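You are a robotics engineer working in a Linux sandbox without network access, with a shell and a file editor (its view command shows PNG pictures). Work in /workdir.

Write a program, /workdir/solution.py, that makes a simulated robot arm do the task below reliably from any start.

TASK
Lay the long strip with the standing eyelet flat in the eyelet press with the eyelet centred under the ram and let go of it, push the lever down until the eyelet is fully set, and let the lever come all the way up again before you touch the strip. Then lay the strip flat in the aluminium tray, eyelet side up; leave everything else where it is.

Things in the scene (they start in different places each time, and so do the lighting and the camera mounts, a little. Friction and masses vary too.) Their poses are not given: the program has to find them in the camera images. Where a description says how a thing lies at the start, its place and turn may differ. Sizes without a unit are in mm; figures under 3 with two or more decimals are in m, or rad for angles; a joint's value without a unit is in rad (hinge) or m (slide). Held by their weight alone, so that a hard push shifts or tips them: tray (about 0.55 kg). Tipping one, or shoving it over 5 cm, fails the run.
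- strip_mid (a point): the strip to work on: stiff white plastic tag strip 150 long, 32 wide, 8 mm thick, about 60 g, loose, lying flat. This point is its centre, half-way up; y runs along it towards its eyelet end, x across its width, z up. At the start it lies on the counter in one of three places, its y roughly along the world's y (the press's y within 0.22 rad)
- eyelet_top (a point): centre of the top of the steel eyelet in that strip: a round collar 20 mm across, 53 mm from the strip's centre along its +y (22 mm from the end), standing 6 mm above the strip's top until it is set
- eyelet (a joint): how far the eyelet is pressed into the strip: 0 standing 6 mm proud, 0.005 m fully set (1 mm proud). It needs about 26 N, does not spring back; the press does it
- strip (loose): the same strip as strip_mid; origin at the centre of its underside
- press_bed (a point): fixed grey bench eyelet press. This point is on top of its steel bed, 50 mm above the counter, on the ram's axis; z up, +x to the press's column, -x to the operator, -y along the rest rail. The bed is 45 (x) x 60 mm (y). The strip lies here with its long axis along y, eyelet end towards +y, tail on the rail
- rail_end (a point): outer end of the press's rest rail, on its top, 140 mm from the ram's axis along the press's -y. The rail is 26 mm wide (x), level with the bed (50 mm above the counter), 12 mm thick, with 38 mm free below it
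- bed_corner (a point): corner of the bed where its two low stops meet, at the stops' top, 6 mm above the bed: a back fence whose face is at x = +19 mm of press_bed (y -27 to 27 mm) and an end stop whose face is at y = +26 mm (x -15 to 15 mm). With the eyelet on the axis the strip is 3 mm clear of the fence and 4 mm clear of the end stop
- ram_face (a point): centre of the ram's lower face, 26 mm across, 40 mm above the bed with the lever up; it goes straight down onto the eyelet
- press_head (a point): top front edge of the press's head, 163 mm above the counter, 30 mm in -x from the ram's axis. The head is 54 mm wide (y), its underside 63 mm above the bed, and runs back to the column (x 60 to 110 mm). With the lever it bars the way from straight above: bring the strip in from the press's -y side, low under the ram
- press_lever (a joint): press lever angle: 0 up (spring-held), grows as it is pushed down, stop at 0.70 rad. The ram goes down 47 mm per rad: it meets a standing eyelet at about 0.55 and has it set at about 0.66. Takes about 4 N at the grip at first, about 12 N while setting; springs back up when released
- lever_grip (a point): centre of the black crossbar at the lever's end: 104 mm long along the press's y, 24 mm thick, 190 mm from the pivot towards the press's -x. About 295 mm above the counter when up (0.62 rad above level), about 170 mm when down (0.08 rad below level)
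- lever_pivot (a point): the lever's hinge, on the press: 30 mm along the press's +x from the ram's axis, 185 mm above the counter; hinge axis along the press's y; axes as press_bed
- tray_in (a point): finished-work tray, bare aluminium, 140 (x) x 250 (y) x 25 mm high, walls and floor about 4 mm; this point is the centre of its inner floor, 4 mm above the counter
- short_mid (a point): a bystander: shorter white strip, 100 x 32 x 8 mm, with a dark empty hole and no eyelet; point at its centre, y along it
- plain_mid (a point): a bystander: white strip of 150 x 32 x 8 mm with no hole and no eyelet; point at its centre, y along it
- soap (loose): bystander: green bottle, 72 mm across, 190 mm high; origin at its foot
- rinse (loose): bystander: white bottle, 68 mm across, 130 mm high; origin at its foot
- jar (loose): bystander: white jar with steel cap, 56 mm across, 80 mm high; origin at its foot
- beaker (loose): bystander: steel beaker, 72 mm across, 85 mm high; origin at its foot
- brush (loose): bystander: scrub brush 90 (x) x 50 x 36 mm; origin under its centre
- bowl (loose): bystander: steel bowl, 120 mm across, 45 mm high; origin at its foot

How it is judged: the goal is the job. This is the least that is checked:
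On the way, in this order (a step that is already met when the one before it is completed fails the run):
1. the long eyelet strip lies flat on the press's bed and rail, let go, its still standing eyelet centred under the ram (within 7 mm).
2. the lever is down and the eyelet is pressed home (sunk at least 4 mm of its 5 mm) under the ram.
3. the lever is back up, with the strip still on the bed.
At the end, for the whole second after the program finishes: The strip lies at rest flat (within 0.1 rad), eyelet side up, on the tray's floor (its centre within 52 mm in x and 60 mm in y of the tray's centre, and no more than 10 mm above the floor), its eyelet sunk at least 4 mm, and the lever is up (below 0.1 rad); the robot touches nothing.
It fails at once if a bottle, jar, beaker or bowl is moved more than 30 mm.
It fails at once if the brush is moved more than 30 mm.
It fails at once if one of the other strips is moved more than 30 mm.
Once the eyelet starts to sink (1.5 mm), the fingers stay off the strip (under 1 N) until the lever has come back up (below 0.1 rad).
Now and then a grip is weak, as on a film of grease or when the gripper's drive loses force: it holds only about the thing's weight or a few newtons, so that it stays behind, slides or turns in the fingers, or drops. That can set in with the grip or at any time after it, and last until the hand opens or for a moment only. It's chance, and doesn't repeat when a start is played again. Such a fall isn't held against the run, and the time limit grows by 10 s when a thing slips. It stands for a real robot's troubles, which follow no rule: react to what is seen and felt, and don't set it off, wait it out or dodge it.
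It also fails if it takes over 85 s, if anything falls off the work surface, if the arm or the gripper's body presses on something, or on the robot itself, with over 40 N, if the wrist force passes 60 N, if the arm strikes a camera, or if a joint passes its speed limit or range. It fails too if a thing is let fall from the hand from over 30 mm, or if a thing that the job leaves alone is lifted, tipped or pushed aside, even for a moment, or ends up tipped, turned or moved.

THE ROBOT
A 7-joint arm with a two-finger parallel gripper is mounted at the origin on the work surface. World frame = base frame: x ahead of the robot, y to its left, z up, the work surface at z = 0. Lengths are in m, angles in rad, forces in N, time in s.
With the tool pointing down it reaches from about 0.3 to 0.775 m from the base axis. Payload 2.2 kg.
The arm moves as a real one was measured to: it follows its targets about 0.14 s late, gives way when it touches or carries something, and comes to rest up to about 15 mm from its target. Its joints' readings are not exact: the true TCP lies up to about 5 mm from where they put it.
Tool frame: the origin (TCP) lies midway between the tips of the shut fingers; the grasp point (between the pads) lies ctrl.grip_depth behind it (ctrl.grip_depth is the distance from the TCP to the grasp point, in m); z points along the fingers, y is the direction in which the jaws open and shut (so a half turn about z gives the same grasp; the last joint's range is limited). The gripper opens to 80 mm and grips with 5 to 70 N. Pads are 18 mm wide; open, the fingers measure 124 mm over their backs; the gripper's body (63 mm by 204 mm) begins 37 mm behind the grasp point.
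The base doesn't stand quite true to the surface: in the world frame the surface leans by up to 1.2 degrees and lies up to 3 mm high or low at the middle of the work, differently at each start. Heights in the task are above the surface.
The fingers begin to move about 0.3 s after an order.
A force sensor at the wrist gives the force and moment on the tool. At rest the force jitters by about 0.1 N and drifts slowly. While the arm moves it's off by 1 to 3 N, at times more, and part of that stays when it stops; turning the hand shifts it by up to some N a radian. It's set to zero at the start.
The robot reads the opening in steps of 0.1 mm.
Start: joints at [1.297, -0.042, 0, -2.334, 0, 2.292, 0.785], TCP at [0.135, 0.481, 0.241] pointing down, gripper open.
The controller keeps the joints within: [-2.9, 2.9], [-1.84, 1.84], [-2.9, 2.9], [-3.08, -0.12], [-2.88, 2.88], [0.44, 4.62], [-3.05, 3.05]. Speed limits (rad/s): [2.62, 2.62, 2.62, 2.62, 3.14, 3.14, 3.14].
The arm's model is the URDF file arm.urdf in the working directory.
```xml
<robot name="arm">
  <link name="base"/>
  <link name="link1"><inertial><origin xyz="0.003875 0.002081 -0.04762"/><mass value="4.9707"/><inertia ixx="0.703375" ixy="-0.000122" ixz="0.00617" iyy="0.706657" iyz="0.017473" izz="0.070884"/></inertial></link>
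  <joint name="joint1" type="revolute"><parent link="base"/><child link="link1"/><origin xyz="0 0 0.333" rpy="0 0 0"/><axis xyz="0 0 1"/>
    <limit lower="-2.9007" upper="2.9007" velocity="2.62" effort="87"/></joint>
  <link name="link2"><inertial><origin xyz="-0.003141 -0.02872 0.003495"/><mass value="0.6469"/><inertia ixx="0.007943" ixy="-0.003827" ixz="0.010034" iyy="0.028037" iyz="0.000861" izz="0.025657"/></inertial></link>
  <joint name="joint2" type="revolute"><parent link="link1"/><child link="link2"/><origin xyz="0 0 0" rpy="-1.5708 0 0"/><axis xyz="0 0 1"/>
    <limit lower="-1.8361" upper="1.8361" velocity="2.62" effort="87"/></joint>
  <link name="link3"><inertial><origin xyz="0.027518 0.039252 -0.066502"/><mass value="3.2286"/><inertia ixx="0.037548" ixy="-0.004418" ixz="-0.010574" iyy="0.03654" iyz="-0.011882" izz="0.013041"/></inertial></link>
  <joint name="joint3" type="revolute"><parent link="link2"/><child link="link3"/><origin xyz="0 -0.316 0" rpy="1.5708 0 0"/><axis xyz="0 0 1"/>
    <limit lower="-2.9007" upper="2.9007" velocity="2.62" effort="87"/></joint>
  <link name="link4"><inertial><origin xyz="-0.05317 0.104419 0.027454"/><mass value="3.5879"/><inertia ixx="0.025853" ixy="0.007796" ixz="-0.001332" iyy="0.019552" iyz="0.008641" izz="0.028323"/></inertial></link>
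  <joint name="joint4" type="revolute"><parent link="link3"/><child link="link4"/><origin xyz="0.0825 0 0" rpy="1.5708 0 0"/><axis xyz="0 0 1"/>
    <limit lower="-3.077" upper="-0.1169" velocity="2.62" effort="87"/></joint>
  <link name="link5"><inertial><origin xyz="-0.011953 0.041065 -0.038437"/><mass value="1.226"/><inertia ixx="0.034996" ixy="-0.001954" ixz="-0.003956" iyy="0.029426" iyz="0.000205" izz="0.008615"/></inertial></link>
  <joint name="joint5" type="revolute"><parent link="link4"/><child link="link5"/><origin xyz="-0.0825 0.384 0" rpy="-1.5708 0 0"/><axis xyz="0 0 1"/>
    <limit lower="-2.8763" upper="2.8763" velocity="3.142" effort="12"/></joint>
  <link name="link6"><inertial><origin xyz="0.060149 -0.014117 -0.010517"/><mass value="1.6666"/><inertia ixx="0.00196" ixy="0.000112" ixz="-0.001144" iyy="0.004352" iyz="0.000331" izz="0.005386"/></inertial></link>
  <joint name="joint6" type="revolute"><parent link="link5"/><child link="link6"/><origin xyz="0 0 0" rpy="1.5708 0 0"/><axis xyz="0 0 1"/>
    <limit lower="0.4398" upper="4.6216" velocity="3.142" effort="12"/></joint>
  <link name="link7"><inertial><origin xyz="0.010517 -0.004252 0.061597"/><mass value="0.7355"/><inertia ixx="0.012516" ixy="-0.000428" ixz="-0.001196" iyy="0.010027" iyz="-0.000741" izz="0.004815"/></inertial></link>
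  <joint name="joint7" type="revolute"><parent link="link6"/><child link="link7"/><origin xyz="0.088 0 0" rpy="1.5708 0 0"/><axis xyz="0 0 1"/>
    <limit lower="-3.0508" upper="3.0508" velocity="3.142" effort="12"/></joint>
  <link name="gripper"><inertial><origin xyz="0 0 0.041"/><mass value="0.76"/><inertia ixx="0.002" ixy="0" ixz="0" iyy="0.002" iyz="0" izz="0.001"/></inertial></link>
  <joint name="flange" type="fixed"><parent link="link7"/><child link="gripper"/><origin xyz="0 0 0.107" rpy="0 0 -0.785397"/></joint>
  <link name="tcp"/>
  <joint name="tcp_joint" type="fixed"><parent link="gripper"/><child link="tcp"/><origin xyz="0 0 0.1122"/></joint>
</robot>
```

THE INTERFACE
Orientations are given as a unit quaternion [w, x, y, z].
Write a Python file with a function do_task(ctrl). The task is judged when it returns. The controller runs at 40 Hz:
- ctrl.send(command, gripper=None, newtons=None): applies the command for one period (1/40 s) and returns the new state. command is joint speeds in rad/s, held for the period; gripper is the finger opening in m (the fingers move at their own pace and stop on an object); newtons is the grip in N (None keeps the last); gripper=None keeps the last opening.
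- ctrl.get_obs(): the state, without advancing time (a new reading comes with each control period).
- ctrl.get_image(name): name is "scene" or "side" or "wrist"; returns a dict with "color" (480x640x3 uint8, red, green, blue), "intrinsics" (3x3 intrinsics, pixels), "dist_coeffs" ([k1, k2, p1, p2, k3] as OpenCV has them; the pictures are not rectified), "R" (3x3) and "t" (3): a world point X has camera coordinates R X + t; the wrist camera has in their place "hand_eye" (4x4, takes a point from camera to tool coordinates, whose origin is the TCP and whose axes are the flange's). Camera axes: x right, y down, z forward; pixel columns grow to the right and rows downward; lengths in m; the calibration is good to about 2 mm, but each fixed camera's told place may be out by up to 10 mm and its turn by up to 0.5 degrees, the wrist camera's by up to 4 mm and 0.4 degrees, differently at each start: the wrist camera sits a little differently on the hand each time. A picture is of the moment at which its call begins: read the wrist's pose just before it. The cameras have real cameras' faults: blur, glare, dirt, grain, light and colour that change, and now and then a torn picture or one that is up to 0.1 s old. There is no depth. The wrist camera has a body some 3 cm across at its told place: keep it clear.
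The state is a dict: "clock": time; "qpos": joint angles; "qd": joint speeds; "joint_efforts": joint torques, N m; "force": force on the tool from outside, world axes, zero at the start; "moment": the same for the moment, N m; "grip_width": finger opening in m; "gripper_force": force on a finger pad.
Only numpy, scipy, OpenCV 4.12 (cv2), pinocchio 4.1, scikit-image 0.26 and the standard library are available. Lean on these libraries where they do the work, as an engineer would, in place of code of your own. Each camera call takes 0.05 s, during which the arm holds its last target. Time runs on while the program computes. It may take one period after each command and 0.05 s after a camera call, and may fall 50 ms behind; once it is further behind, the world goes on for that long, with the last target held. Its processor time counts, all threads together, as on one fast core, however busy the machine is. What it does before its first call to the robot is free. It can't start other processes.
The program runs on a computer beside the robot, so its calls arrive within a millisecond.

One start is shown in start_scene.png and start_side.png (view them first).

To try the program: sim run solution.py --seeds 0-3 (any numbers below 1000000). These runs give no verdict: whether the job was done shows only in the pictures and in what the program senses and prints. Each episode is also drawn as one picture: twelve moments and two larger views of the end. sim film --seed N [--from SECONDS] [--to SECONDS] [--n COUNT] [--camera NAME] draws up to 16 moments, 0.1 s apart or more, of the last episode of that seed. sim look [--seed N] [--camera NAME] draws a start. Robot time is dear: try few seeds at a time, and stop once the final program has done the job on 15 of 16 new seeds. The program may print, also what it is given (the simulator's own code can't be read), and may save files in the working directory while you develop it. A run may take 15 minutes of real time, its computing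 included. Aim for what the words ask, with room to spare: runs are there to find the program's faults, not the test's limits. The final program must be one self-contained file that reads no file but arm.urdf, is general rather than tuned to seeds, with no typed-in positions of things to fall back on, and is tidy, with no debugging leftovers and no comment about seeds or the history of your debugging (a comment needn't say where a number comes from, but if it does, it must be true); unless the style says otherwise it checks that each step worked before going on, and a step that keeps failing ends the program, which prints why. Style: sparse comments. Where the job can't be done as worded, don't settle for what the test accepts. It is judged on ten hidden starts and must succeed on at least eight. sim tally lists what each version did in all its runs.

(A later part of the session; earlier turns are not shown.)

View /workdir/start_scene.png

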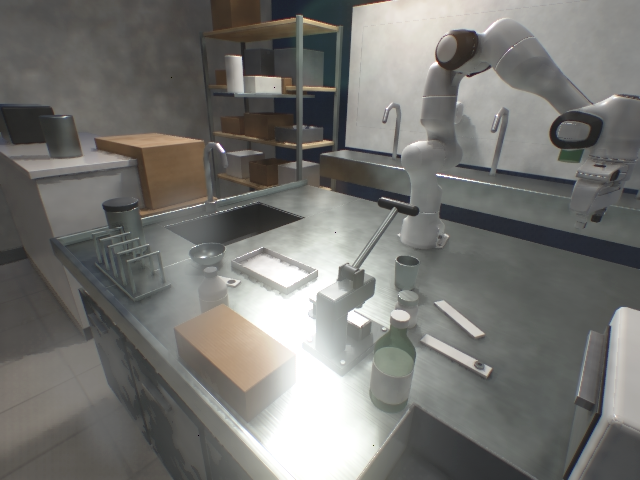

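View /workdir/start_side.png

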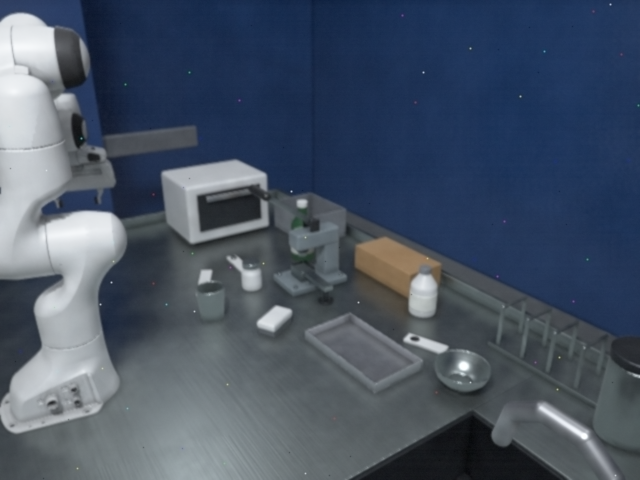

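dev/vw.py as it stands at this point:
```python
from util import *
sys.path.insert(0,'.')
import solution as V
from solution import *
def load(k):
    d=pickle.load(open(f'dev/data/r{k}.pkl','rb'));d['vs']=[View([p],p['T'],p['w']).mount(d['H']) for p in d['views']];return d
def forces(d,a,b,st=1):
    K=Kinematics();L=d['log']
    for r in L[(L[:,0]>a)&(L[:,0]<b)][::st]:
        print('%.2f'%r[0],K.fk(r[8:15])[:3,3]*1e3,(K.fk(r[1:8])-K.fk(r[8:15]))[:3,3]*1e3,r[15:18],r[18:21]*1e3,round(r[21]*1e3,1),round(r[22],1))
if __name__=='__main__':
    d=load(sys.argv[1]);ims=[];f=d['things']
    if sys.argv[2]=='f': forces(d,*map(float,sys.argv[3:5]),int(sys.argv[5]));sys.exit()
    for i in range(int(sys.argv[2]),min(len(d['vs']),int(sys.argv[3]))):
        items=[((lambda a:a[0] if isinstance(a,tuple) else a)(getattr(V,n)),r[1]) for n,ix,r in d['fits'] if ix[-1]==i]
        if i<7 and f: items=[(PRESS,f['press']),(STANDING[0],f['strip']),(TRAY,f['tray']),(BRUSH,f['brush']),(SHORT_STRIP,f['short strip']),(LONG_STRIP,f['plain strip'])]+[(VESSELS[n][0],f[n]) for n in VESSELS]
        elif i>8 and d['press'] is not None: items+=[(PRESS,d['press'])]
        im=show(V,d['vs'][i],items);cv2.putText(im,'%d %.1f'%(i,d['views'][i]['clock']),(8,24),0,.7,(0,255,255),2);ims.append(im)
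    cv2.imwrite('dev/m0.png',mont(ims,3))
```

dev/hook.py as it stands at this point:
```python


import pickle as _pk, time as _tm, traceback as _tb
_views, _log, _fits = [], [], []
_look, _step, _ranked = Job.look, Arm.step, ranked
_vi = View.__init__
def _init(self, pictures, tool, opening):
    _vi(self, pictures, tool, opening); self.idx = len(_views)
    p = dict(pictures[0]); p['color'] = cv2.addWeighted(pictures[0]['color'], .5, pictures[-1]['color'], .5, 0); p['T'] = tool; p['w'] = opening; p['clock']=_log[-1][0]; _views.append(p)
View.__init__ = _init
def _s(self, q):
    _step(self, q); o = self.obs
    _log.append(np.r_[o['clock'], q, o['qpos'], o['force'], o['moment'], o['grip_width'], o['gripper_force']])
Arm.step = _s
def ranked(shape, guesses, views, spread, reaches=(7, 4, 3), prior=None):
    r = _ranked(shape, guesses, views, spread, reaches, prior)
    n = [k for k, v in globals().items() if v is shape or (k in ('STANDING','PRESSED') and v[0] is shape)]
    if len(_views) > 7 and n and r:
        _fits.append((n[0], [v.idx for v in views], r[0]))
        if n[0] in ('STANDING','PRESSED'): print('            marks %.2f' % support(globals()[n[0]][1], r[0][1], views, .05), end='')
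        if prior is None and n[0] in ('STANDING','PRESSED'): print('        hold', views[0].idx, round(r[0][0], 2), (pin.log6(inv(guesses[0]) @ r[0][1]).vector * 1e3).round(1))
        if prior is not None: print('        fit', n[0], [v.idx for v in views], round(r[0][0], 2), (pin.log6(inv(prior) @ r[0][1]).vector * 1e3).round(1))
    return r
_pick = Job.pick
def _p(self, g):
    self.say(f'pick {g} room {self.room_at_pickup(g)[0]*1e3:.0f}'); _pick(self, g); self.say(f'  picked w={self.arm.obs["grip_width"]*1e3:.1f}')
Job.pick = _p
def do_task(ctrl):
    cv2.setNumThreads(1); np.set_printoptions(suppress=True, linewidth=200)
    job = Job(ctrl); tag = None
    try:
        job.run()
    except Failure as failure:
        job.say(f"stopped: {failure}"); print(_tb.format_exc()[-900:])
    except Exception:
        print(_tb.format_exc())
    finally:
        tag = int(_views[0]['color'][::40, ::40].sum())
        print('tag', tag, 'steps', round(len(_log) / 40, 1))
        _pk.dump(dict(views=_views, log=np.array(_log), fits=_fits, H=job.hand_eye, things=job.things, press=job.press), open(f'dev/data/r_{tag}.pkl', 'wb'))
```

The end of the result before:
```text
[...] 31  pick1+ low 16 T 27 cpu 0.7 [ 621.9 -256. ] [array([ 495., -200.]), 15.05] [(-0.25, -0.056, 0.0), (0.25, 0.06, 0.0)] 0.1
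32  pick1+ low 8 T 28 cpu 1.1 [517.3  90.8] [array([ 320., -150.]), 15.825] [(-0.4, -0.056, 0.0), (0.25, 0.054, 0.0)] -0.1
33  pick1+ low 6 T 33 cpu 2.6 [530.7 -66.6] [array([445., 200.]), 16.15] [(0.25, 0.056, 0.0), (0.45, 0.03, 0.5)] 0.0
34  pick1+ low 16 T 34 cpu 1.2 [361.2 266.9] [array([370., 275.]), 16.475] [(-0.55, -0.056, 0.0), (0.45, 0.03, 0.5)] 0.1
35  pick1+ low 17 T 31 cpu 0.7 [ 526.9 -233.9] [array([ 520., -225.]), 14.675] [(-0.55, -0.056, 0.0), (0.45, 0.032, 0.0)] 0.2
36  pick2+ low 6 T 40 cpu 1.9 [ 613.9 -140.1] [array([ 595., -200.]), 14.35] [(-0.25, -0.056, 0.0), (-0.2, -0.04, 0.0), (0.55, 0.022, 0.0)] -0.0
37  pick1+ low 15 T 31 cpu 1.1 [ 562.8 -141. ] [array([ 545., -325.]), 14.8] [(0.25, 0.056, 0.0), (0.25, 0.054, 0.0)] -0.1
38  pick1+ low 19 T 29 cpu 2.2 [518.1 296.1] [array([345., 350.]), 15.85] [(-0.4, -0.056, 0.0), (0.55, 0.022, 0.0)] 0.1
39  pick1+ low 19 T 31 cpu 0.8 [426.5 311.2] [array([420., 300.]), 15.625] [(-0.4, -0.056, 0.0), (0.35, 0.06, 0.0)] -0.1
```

```bash
cd /workdir && cat > dev/flip_first.py <<'P'

_mp = Job.measure_press
def _m(self, g):
    _mp(self, g); self.face_down = True
    try: self.turn_over()
    except Slip as s: self.say('dev: ' + str(s))
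Job.measure_press = _m
P
cat > dev/runx.sh <<'P'
#!/bin/bash
cd /workdir; cat solution.py dev/hook.py $2 > dev/try.py
sim run dev/try.py --seeds $1 > dev/last.txt; grep -v "hold [0-9]\|fit " dev/last.txt
python3 - <<'Q'
import re,os
for s,t in re.findall(r'seed (\d+): (?:(?!\nseed).)*?tag (\d+)',open('dev/last.txt').read(),re.S):
    if os.path.exists(f'dev/data/r_{t}.pkl'): os.rename(f'dev/data/r_{t}.pkl',f'dev/data/r{s}.pkl')
Q
sim tally | tail -2
P
chmod +x dev/runx.sh; sed -i "s/k in ('STANDING','PRESSED') and v\[0\]/k in ('STANDING','PRESSED','FACE_DOWN') and v[0]/" dev/hook.py; dev/runx.sh 104 dev/flip_first.py; grep "fit " dev/last.txt
```

```text
seed 104: ran (52.38 s, 6.33 s of it while the program computed)
  peaks (forces smoothed over 0.04 s; joint_speed as a share of its limit): {'wrist_N': 29.19, 'joint_speed': 0.75}
  printed:
      8.2 s  found the press at [0.575 0.04 ], the strip at [0.548 0.261] and the tray at [ 0.485 -0.329]
     13.9 s  pick Grasp(lean=-0.55, offset=-0.056, roll=0.0) room 25
     20.4 s    picked w=30.9
     25.9 s  dev: the strip caught on something
     25.9 s  pick Grasp(lean=-0.55, offset=-0.056, roll=0.0) room 26
     27.1 s  the strip left the fingers
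     31.5 s  pick Grasp(lean=-0.55, offset=-0.056, roll=0.0) room 26
     32.6 s  the strip isn't where it should be
     36.8 s  found the strip at [0.328 0.305 0.01 ], face down
     36.8 s  pick Grasp(lean=-0.4, offset=-0.056, roll=0.0) room 25
     42.3 s    picked w=31.2
     47.5 s  the strip caught on something
     48.6 s  the strip caught on something
     49.8 s  the strip caught on something
    Traceback (most recent call last):
      File "/workdir/dev/try.py", line 1345, in do_task
        job.run()
        ~~~~~~~^^
      File "/workdir/dev/try.py", line 1300, in run
        self.attempt(self.load, "centre the strip in the press")
        ~~~~~~~~~~~~^^^^^^^^^^^^^^^^^^^^^^^^^^^^^^^^^^^^^^^^^^^^
      File "/workdir/dev/try.py", line 1294, in attempt
        self.set_down()
        ~~~~~~~~~~~~~^^
      File "/workdir/dev/try.py", line 1217, in set_down
        self.plan.travel(arm.solve(above, self.plan.swivel(poses)), self.held)
        ~~~~~~~~~~~~~~~~^^^^^^^^^^^^^^^^^^^^^^^^^^^^^^^^^^^^^^^^^^^^^^^^^^^^^^
      File "/workdir/dev/try.py", line 850, in travel
        arm.follow(path + legs, speed, 0.45)
        ~~~~~~~~~~^^^^^^^^^^^^^^^^^^^^^^^^^^
      File "/workdir/dev/try.py", line 598, in follow
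        raise Slip("the strip left the fingers")
    program.Slip: the strip left the fingers
    
    tag 33304 steps 43.4
seed 104 drawn, picture: /workdir/pics/film_44_104.png
1 run
version 17, dev/try.py: 1 runs, on seeds 104; peak wrist force 29 N, highest fall 27 mm, largest shift of a thing to be left alone 0 mm
The program as it stands hasn't run.
            fit PRESS [7] 0.36 [-0.2  1.9 -1.3  2.1 -0.8  7.3]
            fit PRESS [7, 8] 0.47 [ 0.4  0.   1.6 -2.7 -4.3 -3.6]
            fit FACE_DOWN [9] 0.5 [ 2.4 -2.1  4.2 -1.6  0.1 13.6]
            fit FACE_DOWN [10] 0.05 [  6.3 -16.5   0.7  -0.2  -0.   15.4]
            fit FACE_DOWN [10] 0.13 [  -8.2  -42.2    2.5   -0.5   -0.  -196.9]
            fit FACE_DOWN [13] 0.41 [-0.7 -1.8  0.  -0.4  0.  23.1]
```

```bash
cd /workdir && python3 dev/vw.py 104 f 23.5 27.5 3; echo; python3 dev/vw.py 104 f 45.5 51 4; sim film --seed 104 --from 23.5 --to 28 --n 16 --camera scene
```

```text
23.51 [327.7 375.2 170.8] [ 0.9  0.7 -0.9] [ 0.4  0.6 -0.1] [-851.8  166.5   36.9] 30.9 60.0
23.58 [326.9 375.8 170.6] [ 1.5  0.1 -0.8] [-0.1  1.3 -1.3] [-883.6  174.2   42.8] 30.9 60.0
23.66 [327.  375.9 170.2] [ 1.3 -0.1 -0.5] [ 0.9  0.3 -0.6] [-940.9  168.    38.5] 30.9 60.0
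23.73 [327.7 375.7 170. ] [ 0.5  0.2 -0.4] [ 0.8 -0.4  0.1] [-1013.8   140.8    11.7] 30.9 60.0
23.81 [328.1 375.6 169.9] [-0.2  0.3 -0.4] [-0.1  0.4 -0.1] [-1113.8   192.9     3.9] 30.9 60.0
23.88 [328.5 376.4 170.2] [-0.7 -0.5 -0.8] [ 0.4 -0.1  1.2] [-1089.    159.4    -1.5] 30.9 60.0
23.96 [328.1 377.  170. ] [-0.5 -0.9 -0.7] [-0.6  0.7  1.3] [-1157.9   193.9    32. ] 30.9 60.0
24.03 [327.6 377.  169.7] [-0.1 -0.8 -0.6] [-0.8  0.3  0.1] [-1265.    224.1    33.5] 30.9 60.0
24.11 [327.9 376.8 170. ] [-0.3 -0.3 -0.9] [ 1.2 -0.7 -1. ] [-1321.    215.2    36.4] 30.9 60.0
24.18 [328.7 376.4 170.1] [-0.9  0.2 -0.8] [ 1.   0.1 -0.2] [-1401.9   213.2     6.4] 30.9 60.0
24.26 [329.2 376.3 170. ] [-1.1  0.3 -0.5] [0.5 0.2 0. ] [-1480.    238.9    13.3] 30.9 60.0
24.33 [329.5 376.2 169.9] [-1.1  0.2  0. ] [-0.4  0.7 -1.3] [-1514.8   237.6    48.3] 30.9 60.0
24.41 [329.9 375.7 169.6] [-1.3  0.6  0.5] [ 0.4  0.8 -1.5] [-1587.1   237.2    37.8] 30.9 60.0
24.48 [329.9 375.9 170.2] [-1.3  0.4 -0.1] [-0.1  1.  -0.2] [-1541.9   251.1    15.2] 30.9 60.0
24.56 [329.6 376.3 170.7] [-1.  -0.  -1.3] [ 0.4  1.6 -0.2] [-1494.6   262.     67.8] 30.9 60.0
24.63 [329.2 375.9 169.1] [-0.7  0.4 -2.7] [0.8 1.6 0.8] [-1389.3   232.4    65.2] 30.9 60.0
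24.71 [328.7 375.6 164.8] [-0.1  0.7 -3.6] [ 1.1  0.2 -0.4] [-1488.9   238.6   -27.5] 30.9 60.0
24.78 [327.6 376.3 158.5] [ 1.   0.  -3.3] [-0.2 -0.  -0.1] [-1494.7   256.4    74.8] 30.9 60.0
24.86 [327.9 376.5 151.6] [ 0.7 -0.2 -2.4] [ 0.  -0.1  0. ] [-1535.6   265.2    41. ] 30.9 60.0
24.93 [328.8 376.3 145.3] [-0.3 -0.7 -1.6] [ 0.3  2.4 -0.2] [-1514.4   242.5     1.2] 30.9 60.0
25.01 [328.8 374.4 140.1] [-0.8 -1.7 -0.3] [0.3 1.2 0.1] [-1596.1   263.4    24.7] 30.9 60.0
25.08 [328.8 370.6 137.5] [-1.6 -2.8 -0. ] [ 0.3  0.6 -0.1] [-1513.6   221.5   -39.4] 30.9 60.0
25.16 [327.4 365.2 136. ] [-1.2 -3.1 -0.3] [ 0.4 -0.  -0.9] [-1499.6   249.4    47. ] 30.9 60.0
25.23 [326.5 359.7 135. ] [-1.2 -3.2 -1. ] [-0.2  1.2  1.8] [-958.6  184.6   43.9] 30.9 60.0
25.31 [326.  354.2 134.1] [-1.6 -3.2 -2.2] [-1.1  1.1  4.1] [-345.9  203.8  142.3] 30.9 60.0
25.38 [325.4 349.4 133.3] [-1.9 -3.6 -4. ] [-0.2  2.1  5.9] [81.6 62.4 67.8] 30.9 60.0
25.46 [324.5 344.6 131.9] [-1.9 -4.1 -5.4] [-0.4  2.6  9.2] [945.7 -95.1  80.4] 30.9 60.0
25.53 [323.6 339.8 130. ] [-1.9 -4.5 -6.5] [ 0.2  1.2 13.1] [1579.4 -109.8  170.6] 30.9 60.0
25.61 [323.1 334.8 127.8] [-2.3 -4.5 -7.3] [-0.9 -2.3 18.8] [2416.6 -249.3  245. ] 30.9 60.0
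25.68 [322.9 329.  124.3] [-2.3  0.3 -4.6] [-3.8 -4.  16.1] [1470.   144.4  444.7] 30.8 60.1
25.76 [323.  330.7 124.8] [-0.7  8.5  0.9] [-0.2 -2.2  4. ] [-777.5  -83.8 -301.2] 30.8 59.9
25.83 [322.1 342.7 128.7] [1.9 6.  2.1] [1.1 2.8 1.7] [-1143.3   163.6    55.1] 30.8 60.0
26.44 [322.9 344.5 124.1] [1.1 4.7 7.1] [-1.1  1.   2.4] [-644.9  246.2  248.7] 30.8 60.0
26.52 [323.  347.5 126.6] [1.  1.9 6.3] [-0.6  0.3 -0.8] [-1465.    210.8   -20.8] 30.8 60.0
26.59 [322.1 350.5 130.9] [ 1.9 -0.1  6.4] [-0.5  0.9 -0.5] [-1563.8   284.1    91.6] 30.8 60.0
26.67 [321.5 352.1 137.2] [1.8 1.4 5.9] [-1.4 -0.9 -1.1] [-1596.9   226.5    52.9] 30.8 60.0
26.74 [321.5 355.9 144.5] [0.9 3.3 3.1] [ 0.4 -0.6  0.2] [-1361.3   120.1     2.1] 33.0 0.0
26.82 [320.9 362.3 149.2] [ 0.1  3.8 -0.4] [1.5 1.8 2.9] [-1298.8    21.2    -7.8] 39.3 0.0
26.89 [319.6 369.3 149.1] [ 0.   2.3 -1.5] [0.9 2.6 2. ] [-1287.    -35.3    47.5] 45.6 0.0
26.97 [319.1 374.4 147. ] [-0.2  0.3 -0.5] [1.1 1.6 0.1] [-1300.6  -134.8   -18.6] 47.4 0.0
27.04 [318.5 376.2 144.9] [ 0.1 -0.4  1.1] [ 0.1  1.9 -0.3] [-1350.9  -139.4    38.9] 47.8 0.0
27.12 [318.7 375.8 144.4] [-0.1  0.   1.6] [-0.5  0.9 -0.1] [-1357.5  -133.7    82.8] 48.0 0.0
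27.19 [318.9 375.8 145. ] [-0.3  0.   1.1] [-0.   1.2  0.4] [-1342.4  -151.5    38.8] 48.0 0.0
27.27 [319.  375.9 145.3] [-0.4 -0.1  0.7] [-0.4  1.3  0.5] [-1344.5  -156.     26.9] 48.0 0.0
27.34 [319.  375.9 145.3] [-0.4 -0.1  0.7] [-0.   1.   0.4] [-1338.8  -157.7    12.3] 48.0 0.0
27.42 [318.9 375.9 145.4] [-0.4 -0.1  0.7] [0.1 0.8 0.3] [-1348.7  -150.9    28.5] 47.3 0.0
27.49 [318.9 376.  145.4] [-0.3 -0.1  0.7] [0.1 1.1 0.4] [-1344.   -167.4    19.8] 41.9 0.0

45.51 [327.7 377.  170. ] [-0.2 -0.7 -0.5] [0.2 0.4 0.6] [-1259.9   221.1    48.6] 31.2 60.0
45.61 [328.3 376.7 170.6] [-0.6 -0.1 -1. ] [-1.3 -0.9 -0.1] [-1346.9   233.9    23.4] 31.2 60.0
45.71 [329.  376.4 170.5] [-1.   0.3 -0.7] [-0.9  0.3 -0.8] [-1449.2   239.7    20.2] 31.2 60.0
45.81 [329.1 376.7 170.4] [-1.   0.1 -0.5] [ 0.   0.5 -0.7] [-1513.7   256.8    18.3] 31.2 60.0
45.91 [329.2 376.8 170.7] [-0.9 -0.2 -0.5] [-0.2  1.2 -0.3] [-1559.5   257.4    51.6] 31.2 60.0
46.01 [329.8 375.7 170.3] [-1.2  0.6  0.2] [-0.   0.  -1.3] [-1623.9   264.     77.2] 31.2 60.0
46.11 [329.9 375.7 170.5] [-1.3  0.6  0.1] [ 0.4  0.9 -0.1] [-1610.7   280.2    85.8] 31.2 60.0
46.21 [329.5 376.2 170.9] [-0.9  0.2 -1.8] [0.  0.3 0.4] [-1542.    238.1    32. ] 31.2 60.0
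46.31 [328.8 375.5 166.8] [-0.2  0.8 -3.3] [ 1.3 -0.6  0.7] [-1574.4   254.2    -2.3] 31.2 60.0
46.41 [327.4 376.2 159. ] [ 1.2  0.1 -3.4] [-0.9  1.7  0.6] [-1547.7   260.8    78.2] 31.2 60.0
46.51 [328.2 376.6 150. ] [ 0.4 -0.4 -2.3] [ 0.8  0.6 -0.4] [-1588.1   241.6   -11.7] 31.2 60.0
46.61 [328.9 375.4 142.1] [-0.7 -1.4 -0.8] [ 1.   2.  -0.2] [-1618.9   260.     -1.2] 31.2 60.0
46.71 [328.6 370.6 137.7] [-1.3 -2.8  0.2] [ 0.5  1.5 -1.1] [-1628.5   262.1    -5.8] 31.2 60.0
46.81 [327.1 363.2 135.9] [-1.1 -3.  -0.4] [-0.9  2.2  0.2] [-1558.7   255.     31.5] 31.2 60.0
46.91 [325.7 355.2 133.4] [-1.  -2.4 -0.4] [-0.1  0.7  4. ] [-570.1  111.7   19.6] 31.2 60.0
47.01 [325.3 349.  133. ] [-1.8 -3.2 -3.3] [-0.7  3.1  6.2] [-57.2  72.7  61.6] 31.2 60.0
47.11 [324.6 343.4 132.4] [-2.3 -4.6 -6.5] [ 0.8  2.1 10.6] [1257.6 -168.   -24. ] 31.2 60.0
47.21 [323.8 337.9 131.9] [-2.7 -6.  -9.9] [ 0.6  2.  18.2] [2544.7  -58.7   83.9] 31.2 60.0
47.31 [323.7 333.5 130.6] [-2.4 -0.5 -8.1] [ 0.4  0.2 18.1] [2566.1 -283.6    1. ] 31.1 60.0
47.41 [324.2 340.5 132.2] [-0.2  8.2 -1.1] [ 0.4 -2.7  2. ] [-1461.8   196.2  -180. ] 31.2 60.0
47.51 [322.4 348.9 131.2] [2.  2.1 1.1] [-1.8 -3.2 20.1] [2608.9 -338.   134.1] 31.2 60.0
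47.61 [324.4 349.7 131.3] [-0.1  1.3  1. ] [-1.2 -1.2 10.2] [569.1 229.5 329.9] 31.2 60.0
47.71 [323.8 350.8 131.5] [0.6 0.2 0.7] [-0.2 -0.3  8.7] [147.6 -37.9  -2.8] 31.2 60.0
47.81 [323.9 350.7 131.5] [0.5 0.3 0.7] [ 0.2 -0.6  7.9] [130.3  19.2  -2.2] 31.2 60.0
47.91 [323.9 350.7 131.5] [0.4 0.3 0.7] [ 0.2 -0.3  7.8] [109.4   9.6   8.8] 31.2 60.0
48.01 [323.1 350.9 131.4] [-1.1  0.7  0.1] [ 1.1 -0.7  9.3] [ 422.3 -297.  -320.9] 31.2 60.0
48.11 [319.9 352.  130.9] [-6.5  1.2 -2.2] [ 3.5 -0.5 14.2] [1504.3 -954.3 -862. ] 31.2 60.1
48.21 [310.  355.2 130.9] [-11.2  -0.6  -7.3] [ 5.6  0.2 23.3] [ 3403.3 -1271.8 -1208.4] 31.2 60.2
48.31 [294.4 357.8 130.6] [ -7.   -3.7 -11.5] [ 3.8 -1.9 32.8] [5004.5   44.7 -644.9] 31.2 59.9
48.41 [290.2 357.6 129.9] [ 6.8 -3.1 -7. ] [ 1.   3.6 23.9] [3324.   201.9  -74.3] 31.1 59.8
48.51 [297.3 355.9 129.5] [17.2 -2.9 -0.4] [-6.4  2.  16.1] [2083.9  769.2 1134.9] 31.1 59.9
48.61 [321.1 350.6 128.1] [1.9 0.7 3.8] [1.3 0.1 8.1] [ 814.1    8.8 -226.7] 31.1 59.9
48.71 [323.6 350.2 128.3] [-0.5  1.1  3.6] [0.1 1.6 6.6] [120.7  -3.9 283. ] 31.1 59.9
48.81 [325.  350.3 129.1] [-1.9  1.   2.7] [1.  0.4 4.5] [-576.9   -0.9 -153.6] 31.1 60.0
48.91 [324.8 350.3 129.1] [-1.8  1.   2.7] [0.8 0.6 5. ] [-415.6  -35.1 -168. ] 31.1 60.0
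49.01 [324.7 350.4 129.2] [-1.6  1.   2.7] [1.2 0.6 3.6] [-580.5  -40.1 -195.1] 31.1 60.0
49.11 [323.9 350.6 129.3] [-1.6  0.9  2.4] [1.3 0.6 3.4] [-678.3  -36.8 -232.8] 31.1 60.0
49.21 [320.1 351.7 129.2] [-2.8  0.8  0.8] [1.8 0.4 6.8] [-174.7 -243.8 -384. ] 31.1 60.0
49.31 [311.  353.7 129.2] [-5.7  0.5 -3.2] [ 3.1 -1.1 11.8] [1127.6 -735.6 -652.7] 31.1 60.2
49.41 [299.2 356.3 129.5] [-9.2 -1.9 -9.3] [ 4.5 -1.7 18.9] [2895.3 -858.1 -973.9] 31.1 60.2
49.51 [287.6 356.6 128. ] [ -4.1  -3.  -10.6] [ 2.6  2.4 26.3] [3776.    11.6 -183.2] 31.1 59.8
49.61 [286.1 355.7 127.3] [ 9.8 -1.2 -4.8] [-0.6  0.9 16.5] [1841.2  578.2  320.2] 31.1 59.4
49.71 [297.  354.  125.4] [16.3 -0.8  3.3] [-5.1  0.8  7.5] [ 931.2  600.4 1064.5] 31.1 59.4
49.81 [318.2 350.7 124.6] [2.5 1.2 6.5] [-0.3 -1.6  5.7] [153.6 140.6 306.4] 31.1 59.5
49.91 [321.  349.9 125.4] [-1.   2.1  5.5] [1.2 1.3 1.9] [-796.9  -52.3  -97.7] 31.1 59.7
50.01 [318.6 350.5 126.1] [-3.5  2.4  3.1] [0.9 0.6 2.8] [-877.9   61.3 -237.6] 31.1 59.7
50.11 [309.4 352.9 125.8] [-6.2  1.4 -0.6] [1.5 0.6 7.1] [ 423.8 -511.1 -553.6] 31.1 60.0
50.21 [297.3 355.5 125.3] [-9.  -1.3 -5.8] [ 3.6 -0.5 12.8] [1689.5 -599.3 -773.8] 31.1 60.1
50.31 [283.5 353.8 121.5] [-8.1 -2.1 -7.7] [ 3.1 -0.2 13.1] [1408.3 -278.5 -569.4] 30.9 59.9
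50.41 [268.5 348.1 111.1] [-2.6 -0.5 -2.5] [-1.2  0.8  8.3] [ 277.1 -133.  -221. ] 30.7 59.9
50.51 [259.5 342.7 102.4] [ 0.6 -0.1  2.1] [-0.4  1.6  5.8] [  24.8 -200.7 -217.6] 30.6 60.0
50.61 [258.2 338.8  99.3] [-0.3 -1.5  2.3] [0.8 1.3 3.9] [ 207.  -106.6 -157.2] 30.3 60.0
50.71 [258.4 334.8  99. ] [ 0.7 -2.1  1.1] [-1.6  2.9  4.5] [398.9  94.  -32.9] 30.0 60.1
50.81 [261.1 329.5  99. ] [ 2.4 -0.2  1.4] [ 0.3  2.2 -0.4] [-893.3 -425.2   57.2] 20.4 0.2
50.91 [266.3 326.2  98.7] [2.2 1.8 3.3] [ 0.3  0.4 -0.9] [-848.6 -450.9   24.7] 3.6 0.6
picture: /workdir/pics/part_13_104.png
```

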